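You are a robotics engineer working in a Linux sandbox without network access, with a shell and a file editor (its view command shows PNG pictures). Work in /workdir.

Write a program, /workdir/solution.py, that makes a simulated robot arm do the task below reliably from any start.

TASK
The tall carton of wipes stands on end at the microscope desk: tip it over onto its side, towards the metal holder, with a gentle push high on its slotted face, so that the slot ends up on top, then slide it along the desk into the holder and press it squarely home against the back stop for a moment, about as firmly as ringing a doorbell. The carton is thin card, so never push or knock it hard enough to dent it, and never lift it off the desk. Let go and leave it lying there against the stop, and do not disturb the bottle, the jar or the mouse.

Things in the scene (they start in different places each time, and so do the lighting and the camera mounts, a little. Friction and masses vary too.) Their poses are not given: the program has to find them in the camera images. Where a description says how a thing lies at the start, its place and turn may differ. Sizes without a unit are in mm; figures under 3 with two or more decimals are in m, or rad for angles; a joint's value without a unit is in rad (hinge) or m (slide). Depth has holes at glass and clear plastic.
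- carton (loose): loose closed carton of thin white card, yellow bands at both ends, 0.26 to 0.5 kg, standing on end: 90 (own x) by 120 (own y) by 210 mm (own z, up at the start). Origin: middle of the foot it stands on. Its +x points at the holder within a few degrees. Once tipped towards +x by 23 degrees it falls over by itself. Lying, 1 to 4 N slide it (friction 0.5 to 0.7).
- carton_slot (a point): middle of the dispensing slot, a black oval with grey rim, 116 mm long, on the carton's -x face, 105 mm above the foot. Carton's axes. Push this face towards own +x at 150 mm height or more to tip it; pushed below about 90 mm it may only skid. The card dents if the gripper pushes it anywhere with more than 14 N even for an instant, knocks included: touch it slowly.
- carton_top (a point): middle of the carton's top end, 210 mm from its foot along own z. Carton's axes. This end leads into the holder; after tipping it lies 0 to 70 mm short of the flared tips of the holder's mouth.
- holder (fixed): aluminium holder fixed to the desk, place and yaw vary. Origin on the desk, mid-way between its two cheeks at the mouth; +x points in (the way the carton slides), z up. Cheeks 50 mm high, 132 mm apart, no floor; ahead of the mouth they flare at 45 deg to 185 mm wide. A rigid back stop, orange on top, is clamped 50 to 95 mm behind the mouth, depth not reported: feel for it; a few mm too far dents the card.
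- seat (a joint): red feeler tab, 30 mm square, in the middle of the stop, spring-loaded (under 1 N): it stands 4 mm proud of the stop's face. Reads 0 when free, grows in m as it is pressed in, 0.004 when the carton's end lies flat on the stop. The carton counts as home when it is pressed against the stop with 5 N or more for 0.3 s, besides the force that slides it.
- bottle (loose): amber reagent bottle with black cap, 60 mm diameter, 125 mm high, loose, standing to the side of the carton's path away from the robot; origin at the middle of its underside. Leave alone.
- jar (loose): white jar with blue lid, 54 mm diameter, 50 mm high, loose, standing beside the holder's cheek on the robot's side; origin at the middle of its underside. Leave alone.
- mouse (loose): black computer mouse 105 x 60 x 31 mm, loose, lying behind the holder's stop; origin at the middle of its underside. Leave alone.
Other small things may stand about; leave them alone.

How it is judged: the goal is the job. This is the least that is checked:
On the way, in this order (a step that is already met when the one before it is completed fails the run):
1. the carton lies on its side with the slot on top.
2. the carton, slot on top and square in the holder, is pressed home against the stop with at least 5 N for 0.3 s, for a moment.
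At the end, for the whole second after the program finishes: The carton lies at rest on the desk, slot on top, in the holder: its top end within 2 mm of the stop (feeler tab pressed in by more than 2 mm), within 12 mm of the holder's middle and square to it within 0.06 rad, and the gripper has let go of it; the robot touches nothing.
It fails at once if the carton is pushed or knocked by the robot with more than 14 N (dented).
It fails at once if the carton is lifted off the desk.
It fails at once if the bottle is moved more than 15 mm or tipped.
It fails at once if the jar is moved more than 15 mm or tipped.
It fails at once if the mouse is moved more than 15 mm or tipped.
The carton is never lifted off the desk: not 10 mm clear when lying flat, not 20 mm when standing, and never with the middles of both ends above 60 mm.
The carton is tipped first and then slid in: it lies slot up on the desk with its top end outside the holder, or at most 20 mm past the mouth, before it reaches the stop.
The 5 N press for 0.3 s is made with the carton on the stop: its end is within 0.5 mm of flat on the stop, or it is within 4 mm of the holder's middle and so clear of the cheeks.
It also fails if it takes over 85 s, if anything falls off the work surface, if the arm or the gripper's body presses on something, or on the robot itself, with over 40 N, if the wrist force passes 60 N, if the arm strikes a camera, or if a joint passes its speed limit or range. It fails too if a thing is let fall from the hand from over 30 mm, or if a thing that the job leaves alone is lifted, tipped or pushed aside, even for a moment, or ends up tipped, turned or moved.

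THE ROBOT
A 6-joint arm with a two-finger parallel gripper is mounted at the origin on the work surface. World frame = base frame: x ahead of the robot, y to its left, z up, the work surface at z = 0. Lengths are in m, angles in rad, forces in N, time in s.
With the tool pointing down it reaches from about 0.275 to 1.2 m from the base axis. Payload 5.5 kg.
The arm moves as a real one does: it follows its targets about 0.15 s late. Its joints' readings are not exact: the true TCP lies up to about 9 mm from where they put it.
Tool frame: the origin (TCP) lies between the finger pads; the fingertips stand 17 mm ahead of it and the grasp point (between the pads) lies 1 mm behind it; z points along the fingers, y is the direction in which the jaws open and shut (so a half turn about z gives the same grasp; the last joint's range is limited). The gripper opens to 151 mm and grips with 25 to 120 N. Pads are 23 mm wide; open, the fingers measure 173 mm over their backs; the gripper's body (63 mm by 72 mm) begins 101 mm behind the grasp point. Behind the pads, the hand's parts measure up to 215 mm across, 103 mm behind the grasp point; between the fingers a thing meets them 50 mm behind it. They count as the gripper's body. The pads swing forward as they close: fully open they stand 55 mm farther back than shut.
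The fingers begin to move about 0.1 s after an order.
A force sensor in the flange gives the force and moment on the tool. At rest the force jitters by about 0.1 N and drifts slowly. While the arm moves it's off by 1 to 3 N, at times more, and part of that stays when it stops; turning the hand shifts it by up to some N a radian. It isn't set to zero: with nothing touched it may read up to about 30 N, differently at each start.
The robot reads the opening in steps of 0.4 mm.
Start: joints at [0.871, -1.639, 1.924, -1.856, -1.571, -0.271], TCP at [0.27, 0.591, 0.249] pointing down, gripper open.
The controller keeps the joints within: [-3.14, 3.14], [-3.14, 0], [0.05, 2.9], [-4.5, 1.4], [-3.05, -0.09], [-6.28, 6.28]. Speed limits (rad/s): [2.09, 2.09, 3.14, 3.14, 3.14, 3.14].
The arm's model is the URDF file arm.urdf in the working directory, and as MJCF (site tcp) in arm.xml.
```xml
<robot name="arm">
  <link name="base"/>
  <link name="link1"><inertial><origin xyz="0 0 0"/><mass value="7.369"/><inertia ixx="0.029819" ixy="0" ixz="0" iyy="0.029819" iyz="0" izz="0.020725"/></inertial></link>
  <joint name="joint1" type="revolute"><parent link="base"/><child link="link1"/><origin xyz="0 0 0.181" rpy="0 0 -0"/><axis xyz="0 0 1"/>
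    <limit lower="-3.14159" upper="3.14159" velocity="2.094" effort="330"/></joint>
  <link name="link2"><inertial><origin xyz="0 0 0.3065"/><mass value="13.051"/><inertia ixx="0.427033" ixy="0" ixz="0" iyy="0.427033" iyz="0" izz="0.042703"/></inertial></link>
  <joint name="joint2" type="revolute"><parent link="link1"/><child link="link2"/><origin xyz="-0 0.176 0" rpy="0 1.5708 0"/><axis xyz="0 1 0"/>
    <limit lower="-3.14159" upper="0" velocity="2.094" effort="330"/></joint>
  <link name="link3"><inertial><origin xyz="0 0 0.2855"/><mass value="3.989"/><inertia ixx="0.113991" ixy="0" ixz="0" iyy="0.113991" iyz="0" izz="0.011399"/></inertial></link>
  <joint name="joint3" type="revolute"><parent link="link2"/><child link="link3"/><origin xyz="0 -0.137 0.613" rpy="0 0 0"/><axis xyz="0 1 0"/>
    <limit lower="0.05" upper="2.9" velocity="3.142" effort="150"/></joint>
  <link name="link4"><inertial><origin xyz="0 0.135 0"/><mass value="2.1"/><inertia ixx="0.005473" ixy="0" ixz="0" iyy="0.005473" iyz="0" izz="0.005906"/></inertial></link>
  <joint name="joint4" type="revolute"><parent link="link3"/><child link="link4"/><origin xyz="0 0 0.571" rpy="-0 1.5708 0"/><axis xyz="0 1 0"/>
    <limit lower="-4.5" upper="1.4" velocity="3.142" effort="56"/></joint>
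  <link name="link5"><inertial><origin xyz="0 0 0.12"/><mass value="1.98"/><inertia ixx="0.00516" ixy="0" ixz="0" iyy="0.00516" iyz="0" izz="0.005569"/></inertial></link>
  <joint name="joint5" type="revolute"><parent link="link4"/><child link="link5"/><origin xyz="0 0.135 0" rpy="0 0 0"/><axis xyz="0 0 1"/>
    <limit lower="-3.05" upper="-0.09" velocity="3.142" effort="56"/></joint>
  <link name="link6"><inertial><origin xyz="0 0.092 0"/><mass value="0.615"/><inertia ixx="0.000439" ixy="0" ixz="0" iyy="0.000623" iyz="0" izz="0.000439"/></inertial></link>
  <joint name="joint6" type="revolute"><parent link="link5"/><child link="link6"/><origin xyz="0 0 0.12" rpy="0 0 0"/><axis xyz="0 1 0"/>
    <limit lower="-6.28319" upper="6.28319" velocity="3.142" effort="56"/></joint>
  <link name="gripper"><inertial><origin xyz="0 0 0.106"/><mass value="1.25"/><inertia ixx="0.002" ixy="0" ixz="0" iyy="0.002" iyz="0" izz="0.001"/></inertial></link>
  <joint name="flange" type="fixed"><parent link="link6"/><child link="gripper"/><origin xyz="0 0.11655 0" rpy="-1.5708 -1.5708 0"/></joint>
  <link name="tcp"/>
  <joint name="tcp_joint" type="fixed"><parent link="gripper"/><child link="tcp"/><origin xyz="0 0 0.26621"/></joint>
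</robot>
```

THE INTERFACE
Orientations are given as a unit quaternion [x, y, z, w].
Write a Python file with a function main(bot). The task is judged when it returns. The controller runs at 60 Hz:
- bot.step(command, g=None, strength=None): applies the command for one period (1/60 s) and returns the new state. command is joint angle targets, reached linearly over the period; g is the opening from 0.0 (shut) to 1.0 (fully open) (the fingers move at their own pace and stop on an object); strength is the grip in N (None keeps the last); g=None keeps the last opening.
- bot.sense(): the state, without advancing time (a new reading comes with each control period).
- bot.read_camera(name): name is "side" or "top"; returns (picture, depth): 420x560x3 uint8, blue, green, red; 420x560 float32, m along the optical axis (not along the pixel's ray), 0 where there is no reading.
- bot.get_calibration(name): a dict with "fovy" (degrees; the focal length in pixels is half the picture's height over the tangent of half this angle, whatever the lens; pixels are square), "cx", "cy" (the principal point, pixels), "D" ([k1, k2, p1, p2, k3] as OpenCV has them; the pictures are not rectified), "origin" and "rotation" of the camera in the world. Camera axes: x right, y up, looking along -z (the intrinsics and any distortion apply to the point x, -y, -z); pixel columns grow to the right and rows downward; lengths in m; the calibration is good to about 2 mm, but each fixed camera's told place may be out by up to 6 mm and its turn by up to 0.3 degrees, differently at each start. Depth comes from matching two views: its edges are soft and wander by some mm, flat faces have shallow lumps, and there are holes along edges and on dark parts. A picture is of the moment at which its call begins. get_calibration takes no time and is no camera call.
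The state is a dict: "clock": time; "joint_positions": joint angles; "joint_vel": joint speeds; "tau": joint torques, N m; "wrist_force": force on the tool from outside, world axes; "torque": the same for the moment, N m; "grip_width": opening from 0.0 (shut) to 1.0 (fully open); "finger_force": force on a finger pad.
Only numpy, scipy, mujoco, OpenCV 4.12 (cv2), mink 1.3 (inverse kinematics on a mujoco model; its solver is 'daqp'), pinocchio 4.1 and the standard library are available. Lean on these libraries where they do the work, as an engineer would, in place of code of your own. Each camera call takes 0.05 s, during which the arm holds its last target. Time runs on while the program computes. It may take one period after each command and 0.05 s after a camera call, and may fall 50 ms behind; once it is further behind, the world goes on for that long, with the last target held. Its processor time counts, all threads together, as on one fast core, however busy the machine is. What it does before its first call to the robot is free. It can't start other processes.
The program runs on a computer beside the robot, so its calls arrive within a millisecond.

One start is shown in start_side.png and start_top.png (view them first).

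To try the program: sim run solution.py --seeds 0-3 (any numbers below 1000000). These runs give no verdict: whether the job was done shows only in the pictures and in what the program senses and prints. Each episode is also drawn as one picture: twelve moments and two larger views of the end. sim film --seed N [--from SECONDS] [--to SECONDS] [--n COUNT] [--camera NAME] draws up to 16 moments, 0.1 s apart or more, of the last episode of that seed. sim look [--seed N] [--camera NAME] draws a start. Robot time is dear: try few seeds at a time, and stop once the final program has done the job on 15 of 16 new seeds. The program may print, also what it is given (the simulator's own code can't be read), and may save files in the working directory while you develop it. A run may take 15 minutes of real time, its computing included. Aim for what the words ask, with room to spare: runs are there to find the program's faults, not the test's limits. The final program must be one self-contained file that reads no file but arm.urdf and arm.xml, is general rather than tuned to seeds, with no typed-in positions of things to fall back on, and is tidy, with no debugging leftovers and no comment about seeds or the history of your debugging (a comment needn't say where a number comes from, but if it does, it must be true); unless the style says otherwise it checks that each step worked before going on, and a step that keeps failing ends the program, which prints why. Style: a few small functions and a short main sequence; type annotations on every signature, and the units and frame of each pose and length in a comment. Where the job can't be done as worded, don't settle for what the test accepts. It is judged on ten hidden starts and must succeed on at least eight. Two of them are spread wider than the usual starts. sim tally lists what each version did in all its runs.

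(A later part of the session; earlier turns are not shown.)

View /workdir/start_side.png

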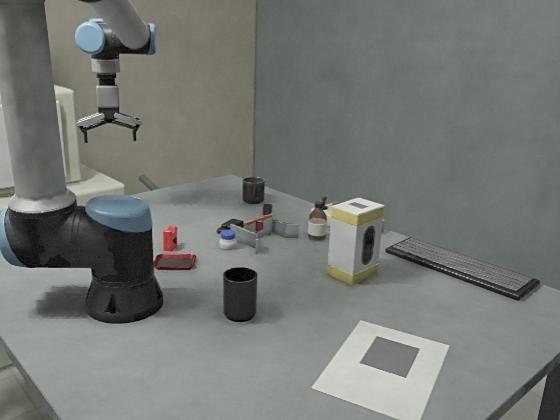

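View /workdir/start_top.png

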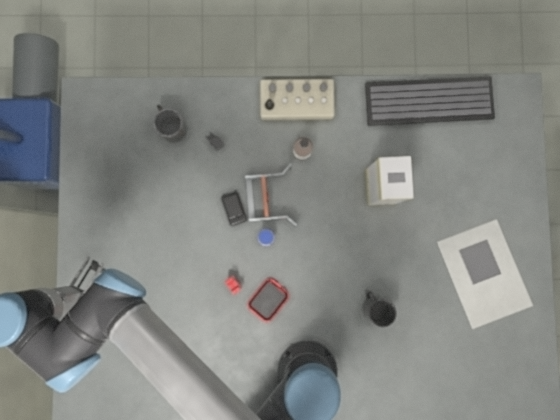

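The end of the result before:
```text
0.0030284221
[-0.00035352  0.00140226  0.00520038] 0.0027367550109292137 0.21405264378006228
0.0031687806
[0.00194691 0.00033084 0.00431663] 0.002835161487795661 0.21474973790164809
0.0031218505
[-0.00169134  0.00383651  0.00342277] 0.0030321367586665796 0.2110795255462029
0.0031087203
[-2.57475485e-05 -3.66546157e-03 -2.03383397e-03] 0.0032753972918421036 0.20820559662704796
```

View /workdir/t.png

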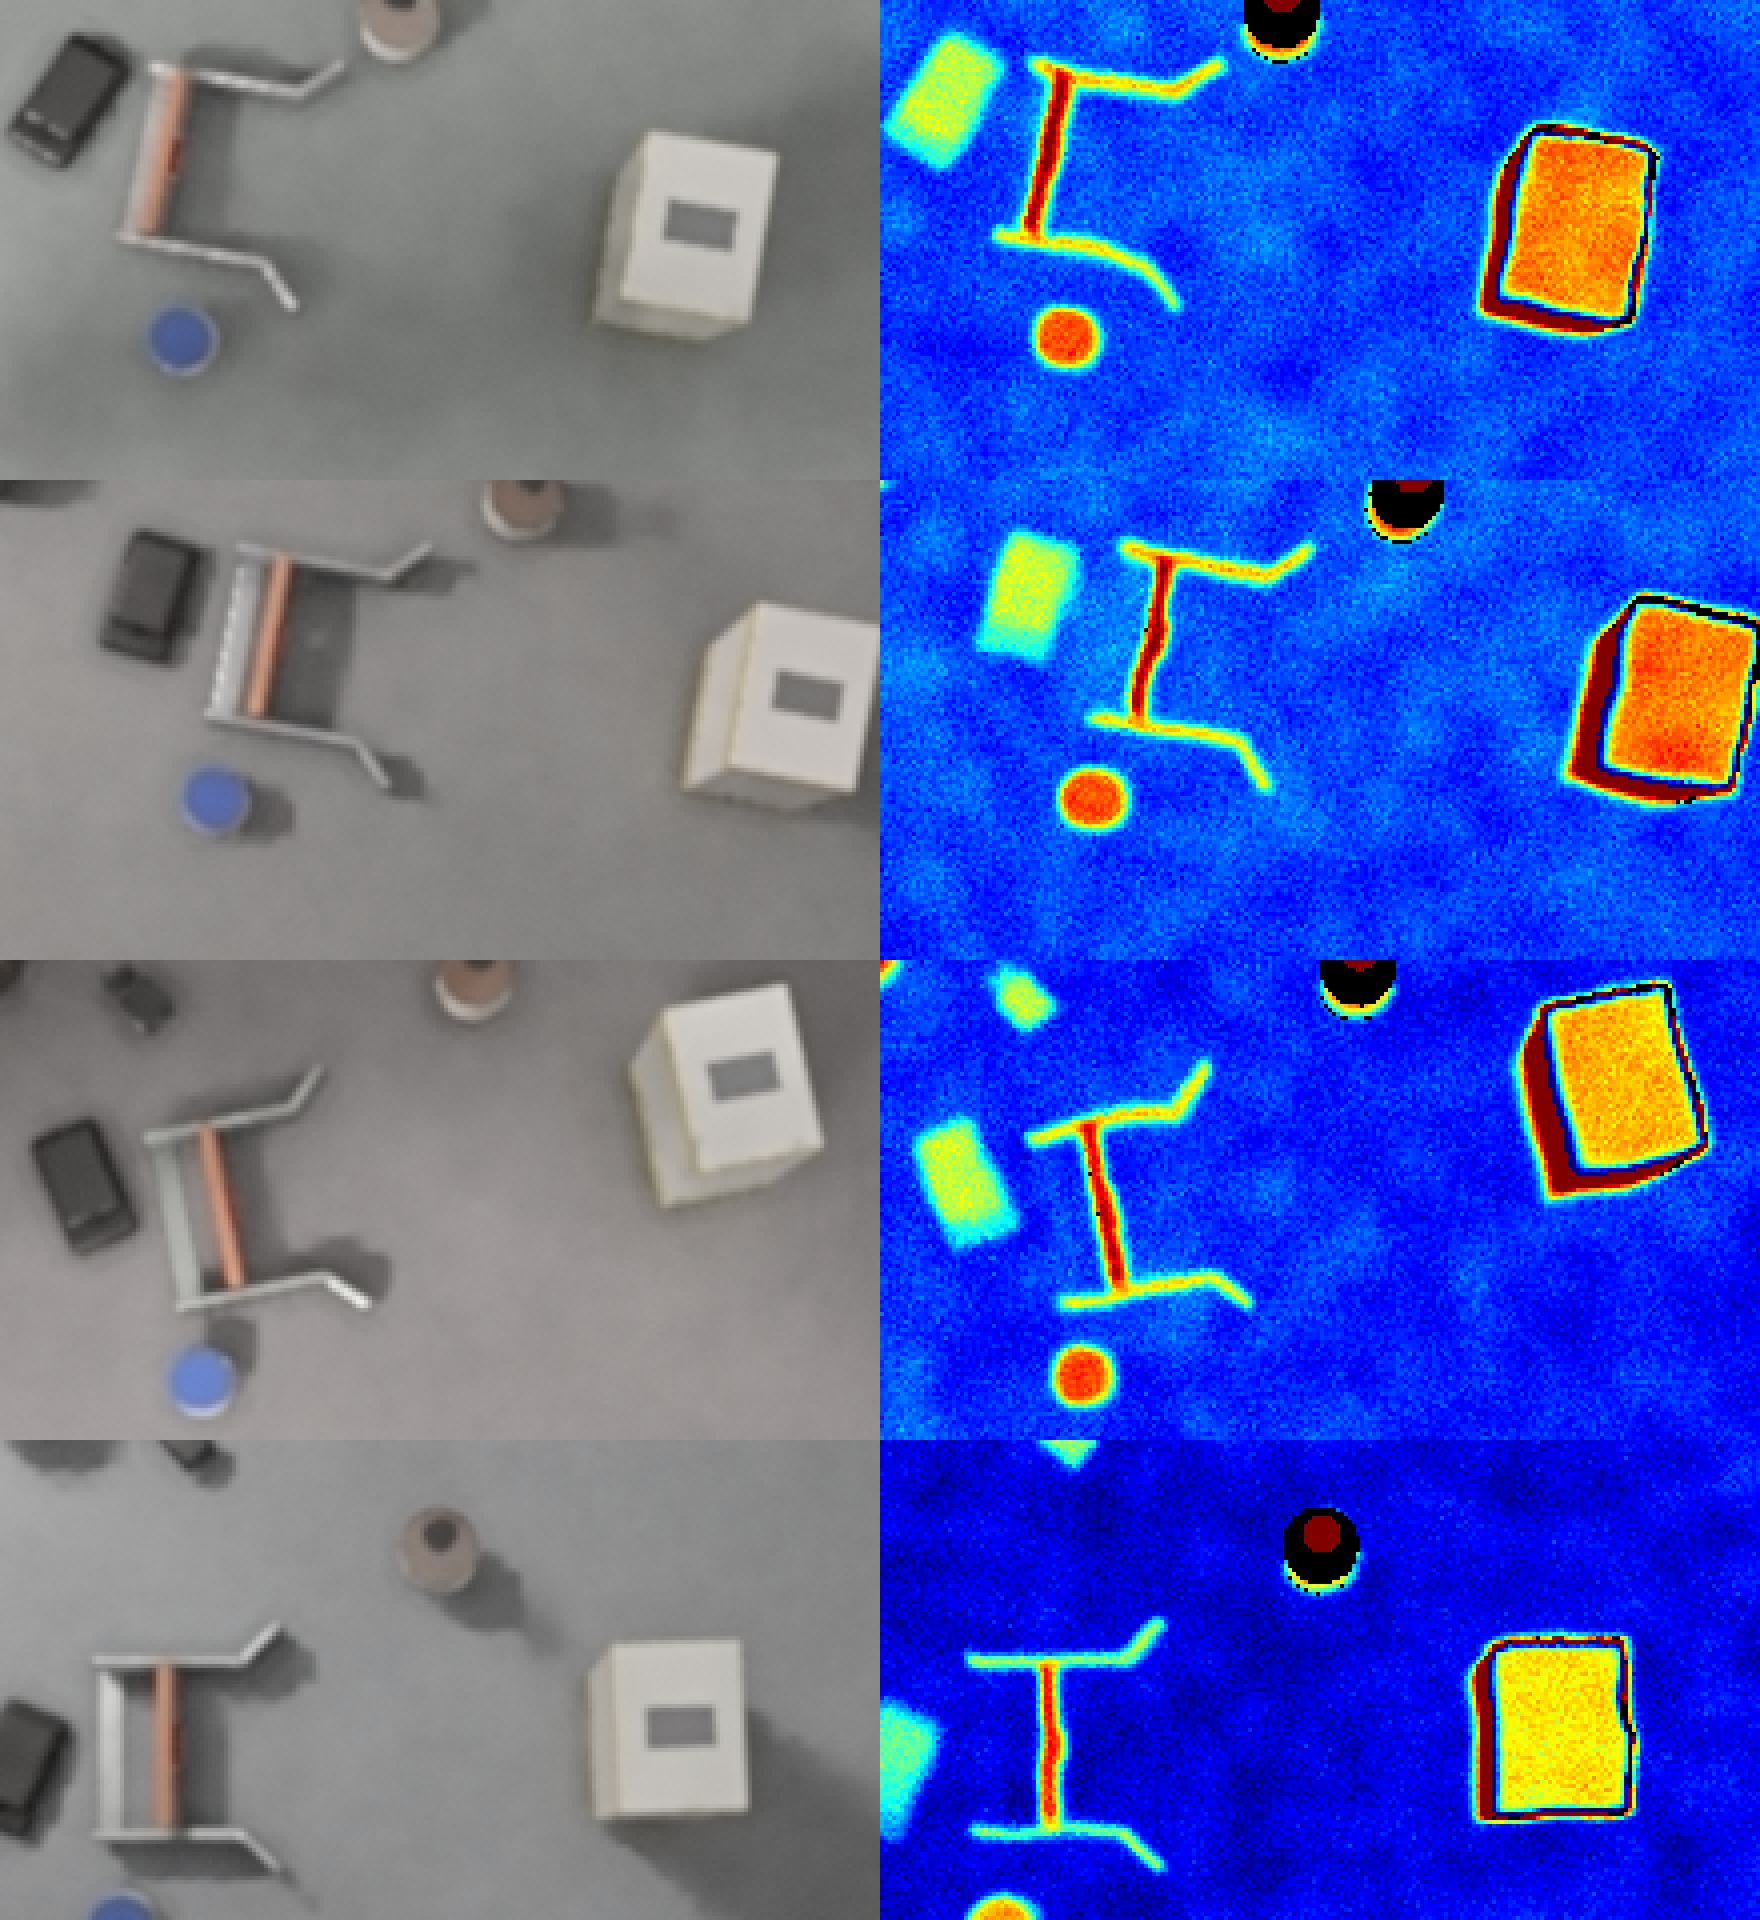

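```bash
cd /workdir; cat > per.py <<'E'
from dataclasses import dataclass
from typing import Any
import cv2, numpy as np
from scipy.spatial.transform import Rotation
from scipy import ndimage
Array=np.ndarray
class Camera:
    def __init__(self, bot):
        self.bot=bot
        cal=bot.get_calibration("top")
        _,depth=bot.read_camera("top")
        rows,cols=depth.shape
        f=rows/2/np.tan(np.radians(cal["fovy"])/2)
        self.K=np.array([[f,0,cal["cx"]],[0,f,cal["cy"]],[0,0,1]]);self.D=np.asarray(cal["D"],float)
        self.origin=np.array(cal["origin"],float)
        self.R=Rotation.from_quat(cal["rotation"]).as_matrix()@np.diag([1,-1,-1])
        px=np.dstack(np.meshgrid(np.arange(cols),np.arange(rows))).astype(float)
        n=cv2.undistortPoints(px.reshape(-1,1,2),self.K,self.D).reshape(rows,cols,2)
        self.rays=np.dstack([n,np.ones((rows,cols))])
        p=self.cloud(depth); desk=p[np.abs(p[...,2])<.02][::7]
        for tol in (.02,.008,.008):
            A=np.c_[desk[:,:2]-self.origin[:2],np.ones(len(desk))]
            co=np.linalg.lstsq(A,desk[:,2],rcond=None)[0]
            desk=desk[np.abs(A@co-desk[:,2])<.008]
        self.R=Rotation.from_rotvec([-co[1],co[0],0]).as_matrix()@self.R
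        self.origin[2]-=co[2]
    def cloud(self,depth):
        return (self.rays*np.where(depth>0,depth,np.nan)[...,None])@self.R.T+self.origin
    def plane(self,z):
        d=self.rays@self.R.T
        return self.origin[:2]+d[...,:2]*((z-self.origin[2])/d[...,2:])
class Fake:
    def __init__(s,d): s.d=d;s.i=0
    def get_calibration(s,n): return s.d[n+'_cal']
    def read_camera(s,n): s.i+=1; return s.d[n][s.i%4]
E
cat > t1.py <<'E'
from per import *
import pickle
out=[]
for k in range(8):
    d=pickle.load(open(f'data/{k}.pkl','rb'));b=Fake(d);c=Camera(b)
    im=np.mean([x[0] for x in d['top']],0).astype(np.float32)
    P=np.mean([c.cloud(x[1]) for x in d['top']],0);z=P[...,2]
    B,G,R=im[...,0],im[...,1],im[...,2]
    o=(R-B)/(R+B+10)
    hsv=cv2.cvtColor(im/255,cv2.COLOR_BGR2HSV)
    m=(hsv[...,0]>8)&(hsv[...,0]<35)&(hsv[...,1]>.3)&(z>.035)&(z<.085)
    lab,n=ndimage.label(m);sz=np.bincount(lab.ravel())[1:];i=sz.argmax()+1;mm=lab==i
    xy=c.plane(.062)[mm];ce=xy.mean(0);w,v=np.linalg.eigh(np.cov(xy.T))
    top=np.abs(z-.21)<.012;lab,n=ndimage.label(top)
    for j in range(1,n+1):
        if (lab==j).sum()>500:
            r=cv2.minAreaRect(P[lab==j][:,:2].astype(np.float32)*1000)
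            if 100<max(r[1])<135: rr=r
    f=v[:,0]*np.sign(v[1,0]);l=np.array([-f[1],f[0]]);dd=np.array(rr[0])/1000-ce
    print(k,sorted(sz)[-3:],np.median(hsv[mm],0).round(2),np.percentile(z[mm],[50,80]).round(4),ce.round(3),np.degrees(np.arctan2(f[1],f[0])).round(2),np.round(rr[0]),np.round(rr[1]),round(rr[2],1),'rel',round(dd@f,3),round(dd@l,3))
    yy,xx=np.argwhere(mm).mean(0).astype(int)
    cr=lambda a:cv2.resize(a[yy-32:yy+32,xx-22:xx+38],None,fx=7,fy=7,interpolation=cv2.INTER_NEAREST)
    out.append(np.vstack([cr(im.astype(np.uint8)),cr(cv2.cvtColor(np.clip((R-B)*2+20,0,255).astype(np.uint8),cv2.COLOR_GRAY2BGR))]))
cv2.imwrite('t.png',np.vstack([np.hstack(out[:4]),np.hstack(out[4:])]))
E
python3 t1.py
```

View /workdir/t.png

```text
0 [np.int64(140)] [19.39  0.34  0.64] [0.06   0.0637] [0.628 0.251] 78.65 [ 552. -138.] [ 85. 119.] 78.5 rel -0.396 -0.002
1 [np.int64(130)] [18.87  0.36  0.68] [0.0573 0.0627] [0.625 0.173] 79.27 [ 562. -214.] [ 89. 119.] 78.8 rel -0.391 -0.01
2 [np.int64(148)] [18.02  0.37  0.7 ] [0.0554 0.0604] [0.551 0.218] 100.9 [ 620. -167.] [118.  86.] 11.7 rel -0.391 0.005
3 [np.int64(131)] [18.12  0.35  0.6 ] [0.0571 0.0619] [0.486 0.285] 93.23 [494. -98.] [115.  88.] 2.5 rel -0.383 0.013
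4 [np.int64(105)] [15.65  0.36  0.56] [0.0614 0.0647] [0.512 0.242] 79.29 [ 446. -159.] [ 89. 116.] 82.1 rel -0.407 -0.01
5 [np.int64(102)] [18.57  0.34  0.68] [0.0561 0.0596] [0.467 0.155] 84.1 [ 428. -220.] [ 88. 117.] 87.5 rel -0.377 0.0
6 [np.int64(124)] [19.46  0.34  0.67] [0.0634 0.0663] [0.561 0.306] 87.95 [ 543. -109.] [115.  83.] 0.1 rel -0.416 0.003
7 [np.int64(142)] [14.35  0.35  0.59] [0.0614 0.0667] [0.486 0.287] 83.08 [452. -91.] [ 87. 114.] 82.3 rel -0.38 -0.012
```

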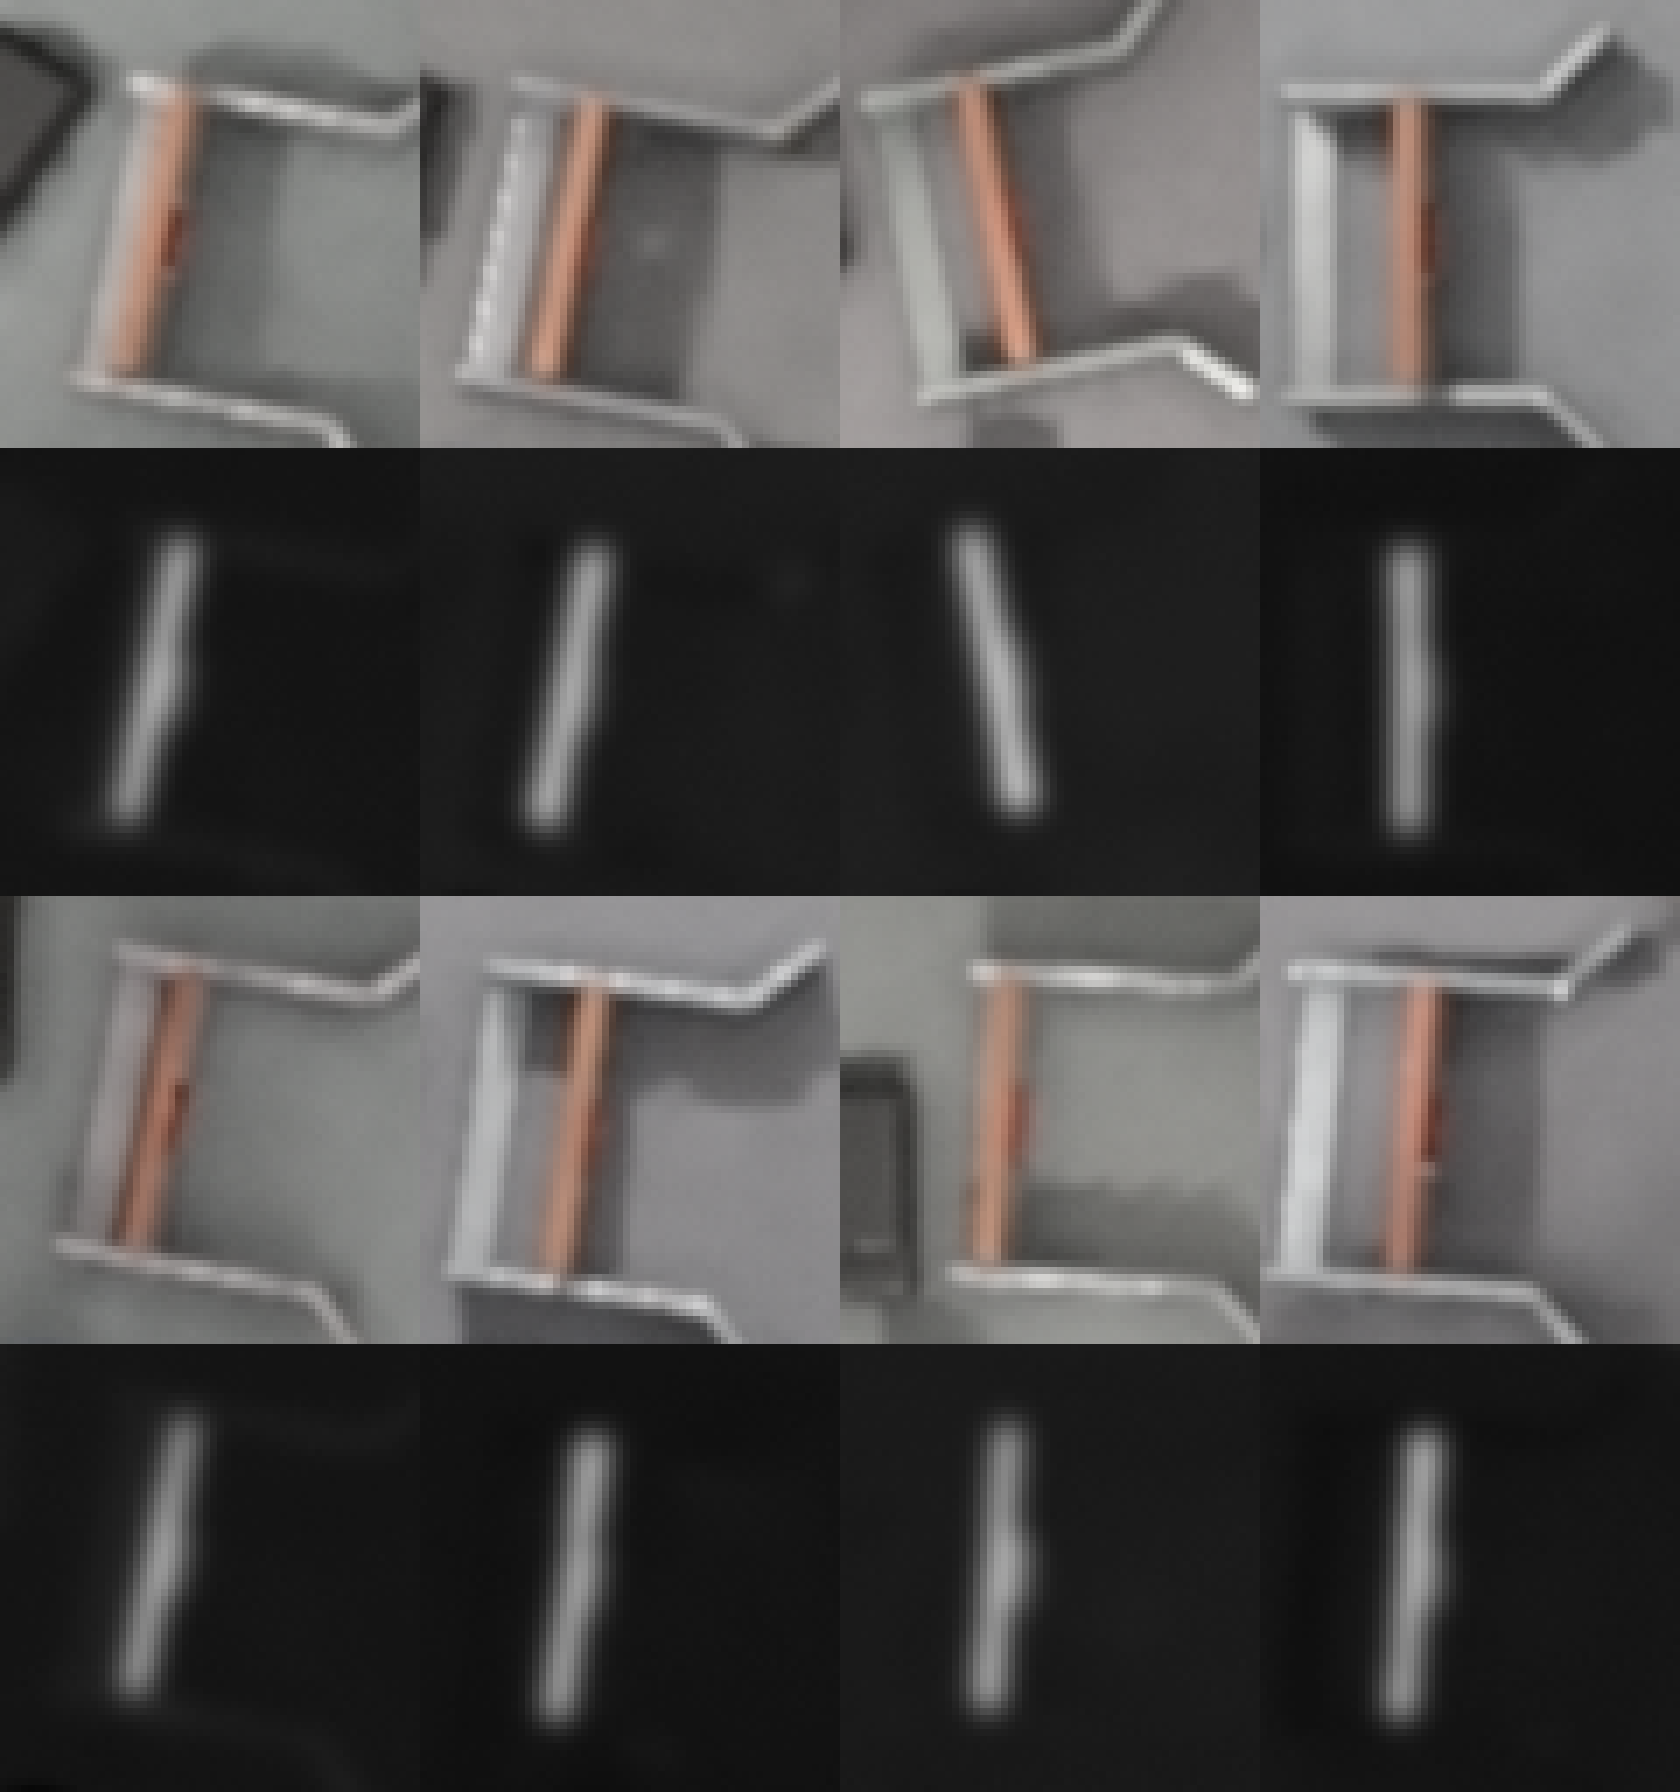

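```bash
cd /workdir; cat > base.py <<'E'
"""Tip the carton of wipes over, slide it into the holder and press it home.

Lengths are in m, angles in rad, forces in N and times in s. A "pose" is a planar
pose (x, y, yaw) on the desk, in the world frame unless its comment names another.
"""
from dataclasses import dataclass
from typing import Any, Iterable

import cv2
import mink
import mujoco
import numpy as np
from scipy import ndimage
from scipy.spatial.transform import Rotation

Array = np.ndarray
DT = 1 / 60

DEPTH, WIDTH, LENGTH = 0.090, 0.120, 0.210
STOP_HEIGHT, STOP_THICKNESS = 0.066, 0.012
CHEEK_HEIGHT, CHEEK_GAP = 0.050, 0.132
OPENING = 0.42
TILT = np.radians(30)
TIP_EDGE = np.array([0.0115, 0.0, 0.010])

class Failure(Exception):
    """A step did not work."""

def pose(x: float = 0.0, y: float = 0.0, yaw: float = 0.0) -> Array:
    return np.array([x, y, yaw])

def turn(yaw: float) -> Array:
    return np.array([[np.cos(yaw), -np.sin(yaw)], [np.sin(yaw), np.cos(yaw)]])

def compose(frame: Array, local: Array) -> Array:
    return np.append(frame[:2] + turn(frame[2]) @ local[:2], frame[2] + local[2])

def relative(frame: Array, world: Array) -> Array:
    yaw = (world[2] - frame[2] + np.pi) % (2 * np.pi) - np.pi
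    return np.append((world[:2] - frame[:2]) @ turn(frame[2]), yaw)

class Camera:
    def __init__(self, bot: Any) -> None:
        self.bot = bot
        cal = bot.get_calibration("top")
        rows, cols = bot.read_camera("top")[1].shape
        focal = rows / 2 / np.tan(np.radians(cal["fovy"]) / 2)
        self.matrix = np.array([[focal, 0, cal["cx"]], [0, focal, cal["cy"]], [0, 0, 1]])
        self.lens = np.array(cal["D"], float)
        self.origin = np.array(cal["origin"], float)
        self.axes = Rotation.from_quat(cal["rotation"]).as_matrix() @ np.diag([1, -1, -1])
        pixels = np.dstack(np.meshgrid(np.arange(cols), np.arange(rows))).astype(float)
        rays = cv2.undistortPoints(pixels.reshape(-1, 1, 2), self.matrix, self.lens)
        self.rays = np.dstack([rays.reshape(rows, cols, 2), np.ones((rows, cols))])
        self.look()
        desk = self.points[np.abs(self.points[..., 2]) < 0.02][::7]
        for _ in range(3):
            terms = np.c_[desk[:, :2] - self.origin[:2], np.ones(len(desk))]
            plane = np.linalg.lstsq(terms, desk[:, 2], rcond=None)[0]
            desk = desk[np.abs(terms @ plane - desk[:, 2]) < 0.008]
        self.axes = Rotation.from_rotvec([-plane[1], plane[0], 0]).as_matrix() @ self.axes
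        self.origin[2] -= plane[2]

    def look(self, frames: int = 2) -> None:
        pictures, depths = zip(*(self.bot.read_camera("top") for _ in range(frames)))
        self.picture = np.mean(pictures, axis=0, dtype=np.float32)
        depth = np.sum(depths, axis=0) / np.maximum(np.count_nonzero(depths, axis=0), 1)
        depth[depth == 0] = np.nan
        self.points = (self.rays * depth[..., None]) @ self.axes.T + self.origin

    def sample(self, image: Array, frame: Array, xs: Array, ys: Array, height: float) -> Array:
        xy = np.stack(np.broadcast_arrays(xs, ys), axis=-1) @ turn(frame[2]).T + frame[:2]
        seen = (np.insert(xy, 2, height, axis=-1) - self.origin) @ self.axes
        uv = cv2.projectPoints(seen.reshape(-1, 3), np.zeros(3), np.zeros(3), self.matrix, self.lens)[0]
        return ndimage.map_coordinates(image, uv[:, 0, ::-1].T, order=1).reshape(xy.shape[:-1])

def rectangles(camera, mask):
    labels, _ = ndimage.label(mask)
    for label in np.flatnonzero(np.bincount(labels.ravel())[1:] > 50) + 1:
        xy = camera.points[labels == label][:, :2]
        middle, (a, b), degrees = cv2.minAreaRect(xy.astype(np.float32))
        yaw = np.radians(degrees) + (np.pi / 2 if a > b else 0)
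        yield pose(*middle, yaw), min(a, b), max(a, b)

def facing(p, direction):
    if turn(p[2])[:, 0] @ direction < 0: p = p + pose(yaw=np.pi)
    return relative(pose(), p)

def find_box(camera, height, short, long):
    level = np.abs(camera.points[..., 2] - height) < 0.014
    level = ndimage.binary_opening(level, np.ones((5, 5)))
    for middle, a, b in rectangles(camera, level):
        if abs(a - short) < 0.018 and abs(b - long) < 0.022:
            return middle

def find_stop(camera, carton):
    blue, green, red = camera.picture.transpose(2, 0, 1)
    orange = red - blue
    height = camera.points[..., 2]
    orange -= np.median(orange[np.abs(height) < 0.01])
    mask = (orange > 0.2 * red) & (height > 0.03) & (height < 0.09)
    bars = [bar for bar, a, b in rectangles(camera, mask) if a < 0.03 and abs(b - CHEEK_GAP) < 0.025]
    bar = facing(bars[0], bars[0][:2] - carton[:2])
    xs, ys = np.arange(-0.016, 0.0161, 0.001), np.arange(-0.08, 0.0801, 0.001)
    for _ in range(3):
        patch = camera.sample(orange, bar, xs[None, :], ys[:, None], STOP_HEIGHT)
        rows = (np.abs(ys) > 0.022) & (np.abs(ys) < 0.056)
        weight = np.clip(patch[rows] - 0.3 * patch[rows].max(axis=1, keepdims=True), 0, None)
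        slope, x = np.polyfit(ys[rows], weight @ xs / weight.sum(axis=1), 1)
        along = patch[:, np.abs(xs) < 0.006].mean(axis=1)
        edge = np.gradient(along)
        ends = [np.average(ys[m], weights=np.clip(s * edge[m], 0, None) ** 2) for s, m in ((1, ys < -0.05), (-1, ys > 0.05))]
        bar = compose(bar, pose(x, np.mean(ends), -np.arctan(slope)))
    return compose(bar, pose(-STOP_THICKNESS / 2))

def mouth_depth(camera, stop):
    depths = np.arange(0.040, 0.105, 0.001)
    out = np.tile(np.linspace(0.008, 0.024, 9), 2)
    side = np.repeat([-1, 1], 9)
    height = camera.sample(np.nan_to_num(camera.points[..., 2]), stop, -depths[:, None] - out,
                           side * (CHEEK_GAP / 2 + 0.004 + out), CHEEK_HEIGHT)
    return depths[np.minimum(height, CHEEK_HEIGHT).mean(axis=1).argmax()]

class Arm:
    def __init__(self, bot):
        self.bot = bot
        self.joints = np.array(bot.sense()["joint_positions"])
        self.model = mink.Configuration(mujoco.MjModel.from_xml_path("arm.xml"), self.joints)
        self.task = mink.FrameTask("tcp", "site", position_cost=1.0, orientation_cost=0.5)
        self.limits = [mink.ConfigurationLimit(self.model.model)]
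    def solve(self, at, height, rounds=2):
        axes = Rotation.from_euler("ZYX", [at[2], -TILT, np.pi]).as_matrix()
        place = np.append(at[:2], height) - axes @ TIP_EDGE
        if self.flip: axes = axes @ np.diag([-1,-1,1])
        self.task.set_target(mink.SE3.from_rotation_and_translation(mink.SO3.from_matrix(axes), place))
        for _ in range(rounds):
            v = mink.solve_ik(self.model, [self.task], 1.0, "daqp", damping=1e-3 if rounds>2 else 1e-6, limits=self.limits)
            self.model.integrate_inplace(v, 1.0)
        return self.model.q
    def step(self, q):
        self.joints=q
        return self.bot.step(q, g=OPENING)
    def hold(self, t):
        return np.mean([self.step(self.joints)["wrist_force"] for _ in range(round(t/DT))],axis=0)
    def move(self, at, h, speed):
        a=np.append(self.at,self.h);b=np.append(at,h)
        n=int(max(np.linalg.norm((b-a)*[1,1,.1,1])/speed*1.5,.3)/DT)
        for s in np.linspace(0,1,n+1)[1:]:
            p=a+(b-a)*s*s*(3-2*s); self.go(p[:3],p[3])
    def go(self,at,h):
        self.at,self.h=at,h
        return self.step(self.solve(at,h))
E
cat > rec.py <<'E'

import pickle as _pk, os as _os
class _Rec:
    def __init__(s,b): s.b=b;s.log=[];s.fr=[];s.marks=[]
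    def sense(s): return s.b.sense()
    def get_calibration(s,n): return s.b.get_calibration(n)
    def read_camera(s,n):
        t=s.b.sense()['clock'];r=s.b.read_camera(n);s.fr.append((t,n,r[0],r[1]));return r
    def step(s,q,g=None,strength=None):
        r=s.b.step(q,g=g,strength=strength);s.log.append((np.array(q),r));return r
_main=main
def main(bot):
    r=_Rec(bot)
    try: _main(r)
    finally:
        r.read_camera('top');r.read_camera('side')
        _os.makedirs('logs',exist_ok=True);k=len(_os.listdir('logs'))
        print('log',k,'t',bot.sense()['clock'])
        _pk.dump(dict(log=r.log,fr=r.fr,top_cal=bot.get_calibration('top'),side_cal=bot.get_calibration('side')),open(f'logs/{k}.pkl','wb'))
E
cat > t2.py <<'E'
from base import *
from per import Fake
import pickle
for k in range(8):
    d=pickle.load(open(f'data/{k}.pkl','rb'));b=Fake(d);c=Camera(b);c.look(4)
    ca=find_box(c,LENGTH,DEPTH,WIDTH);st=find_stop(c,ca);ca=facing(ca,st[:2]-ca[:2])
    print(k,st.round(4),np.degrees(st[2]).round(2),mouth_depth(c,st).round(3),relative(st,ca).round(3))
class B:
    def sense(s): return d['s']
a=Arm(B())
for f in (0,1):
    a.flip=f;a.model.update(a.joints)
    q0=a.joints.copy();q0[0]-=1.5;a.model.update(q0)
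    print(a.solve(compose(ca,pose(-.1)),.3,30).round(2))
E
python3 t2.py
```

```text
0 [0.6268 0.2479 1.3736] 78.7 0.087 [-0.393 -0.002  0.002]
1 [0.6212 0.1706 1.4047] 80.49 0.079 [-0.389 -0.006 -0.029]
2 [0.554  0.2158 1.747 ] 100.1 0.068 [-0.388  0.002  0.032]
3 [0.4826 0.2827 1.6071] 92.08 0.055 [-0.381  0.002  0.007]
4 [0.5185 0.2379 1.4028] 80.38 0.079 [-0.404  0.005  0.026]
5 [0.4636 0.1499 1.4696] 84.2 0.064 [-0.372 -0.002  0.059]
6 [0.5642 0.3023 1.5217] 87.19 0.096 [-0.412  0.     0.055]
7 [0.485  0.2849 1.4791] 84.74 0.058 [-0.377 -0.002 -0.043]
[-1.07 -1.78  1.95 -1.3  -1.27 -2.58]
[-1.07 -1.78  1.95 -1.3  -1.27  0.56]
```

```bash
cd /workdir; cat > ex.py <<'E'

def main(bot):
    arm=Arm(bot);arm.flip=1
    bot.step(arm.joints,g=OPENING)
    cam=Camera(bot);cam.look(4)
    ca=find_box(cam,LENGTH,DEPTH,WIDTH);st=find_stop(cam,ca);ca=facing(ca,st[:2]-ca[:2])
    print(ca,st)
    q0=arm.joints.copy()
    T=arm.model.get_transform_frame_to_world("tcp","site");p=T.translation()
    q1=arm.solve(pose(p[0],p[1],ca[2]),.33,30)
    for s in np.linspace(0,1,120): arm.step(q0+(q1-q0)*s*s*(3-2*s))
    arm.at,arm.h=pose(p[0],p[1],ca[2]),.33
    piv=compose(ca,pose(DEPTH/2))
    def arc(a):
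        x,z=turn(-a)@[-DEPTH,.175];return compose(piv,pose(x)),z
    a0,h0=arc(np.radians(-11))
    arm.move(a0,.33,.4);arm.move(a0,h0,.2);arm.hold(.5)
    cam.look(1);bot.read_camera('side')
    for a in np.radians(np.linspace(-11,32,360)): arm.go(*arc(a))
    arm.hold(.7)
    arm.move(compose(piv,pose(-.06)),.17,.15);arm.hold(.3)
    cam.look(4)
    c=find_box(cam,DEPTH,WIDTH,LENGTH);c=facing(c,st[:2]-c[:2]);print(relative(st,c),relative(piv,c))
    a=compose(c,pose(-LENGTH/2-.03));arm.move(a,.04,.12);arm.hold(.5)
    cam.look(4);bot.read_camera('side')
    f=turn(c[2])[:,0];z=arm.hold(.4)
    gap=-relative(st,c)[0]-LENGTH/2+.03
    done=0
    def push(d,v):
        for i in range(int(d/v/DT)):
            s=arm.go(compose(arm.at,pose(v*DT)),arm.h)
            if -(s['wrist_force']-z)[:2]@f>8: return True
    push(.045,.012);arm.hold(.7);cam.look(2);done+=.045
    while done<gap-.025:
        d=min(.015,gap-.025-done+1e-4)
        arm.move(compose(arm.at,pose(d)),arm.h,.025);arm.hold(.4);cam.look(2);done+=d
    push(.045,.004);arm.hold(1.5);cam.look(4);bot.read_camera('side')
    push(0,.004)
    for i in range(90): arm.go(compose(arm.at,pose(-.004*DT)),arm.h)
    arm.hold(1)
    arm.move(compose(arm.at,pose(-.03)),arm.h,.05);arm.hold(1);cam.look(4)
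E
cat base.py ex.py rec.py > dev.py; sim run dev.py --seeds 0; ls pics
```

```text
seed 0: stopped at 17.59 s: the force at the wrist passed 60 N (17.59 s)
  peaks (forces smoothed over 0.04 s; joint_speed as a share of its limit): {'wrist_N': 61.57, 'joint_speed': 0.65}
  printed:
    [ 0.55164057 -0.13781247  1.37939228] [0.62662702 0.24757965 1.37379648]
    [-2.43852334e-01 -7.01631342e-04  1.56913914e+00] [1.03766911e-01 3.61896123e-04 1.56354334e+00]
seed 0 drawn, picture: /workdir/pics/film_9_0.png
1 run
film_9_0.png
```

View /workdir/pics/film_9_0.png

```bash
cd /workdir; ls logs; python3 -c "import matplotlib"
```

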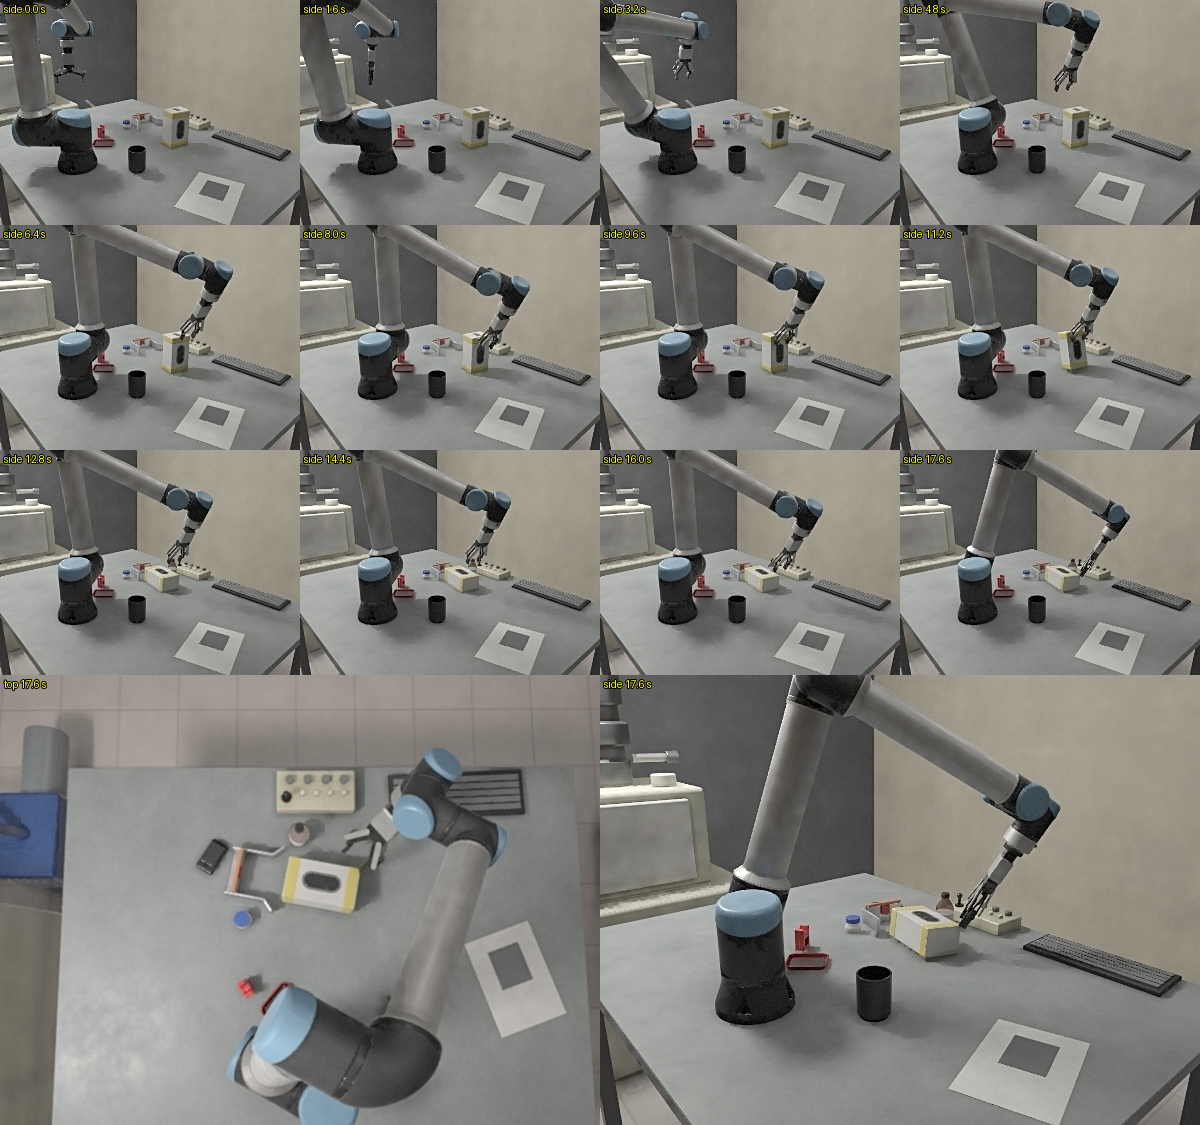

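```text
ls: cannot access 'logs': No such file or directory
Traceback (most recent call last):
  File "<string>", line 1, in <module>
    import matplotlib
ModuleNotFoundError: No module named 'matplotlib'
```

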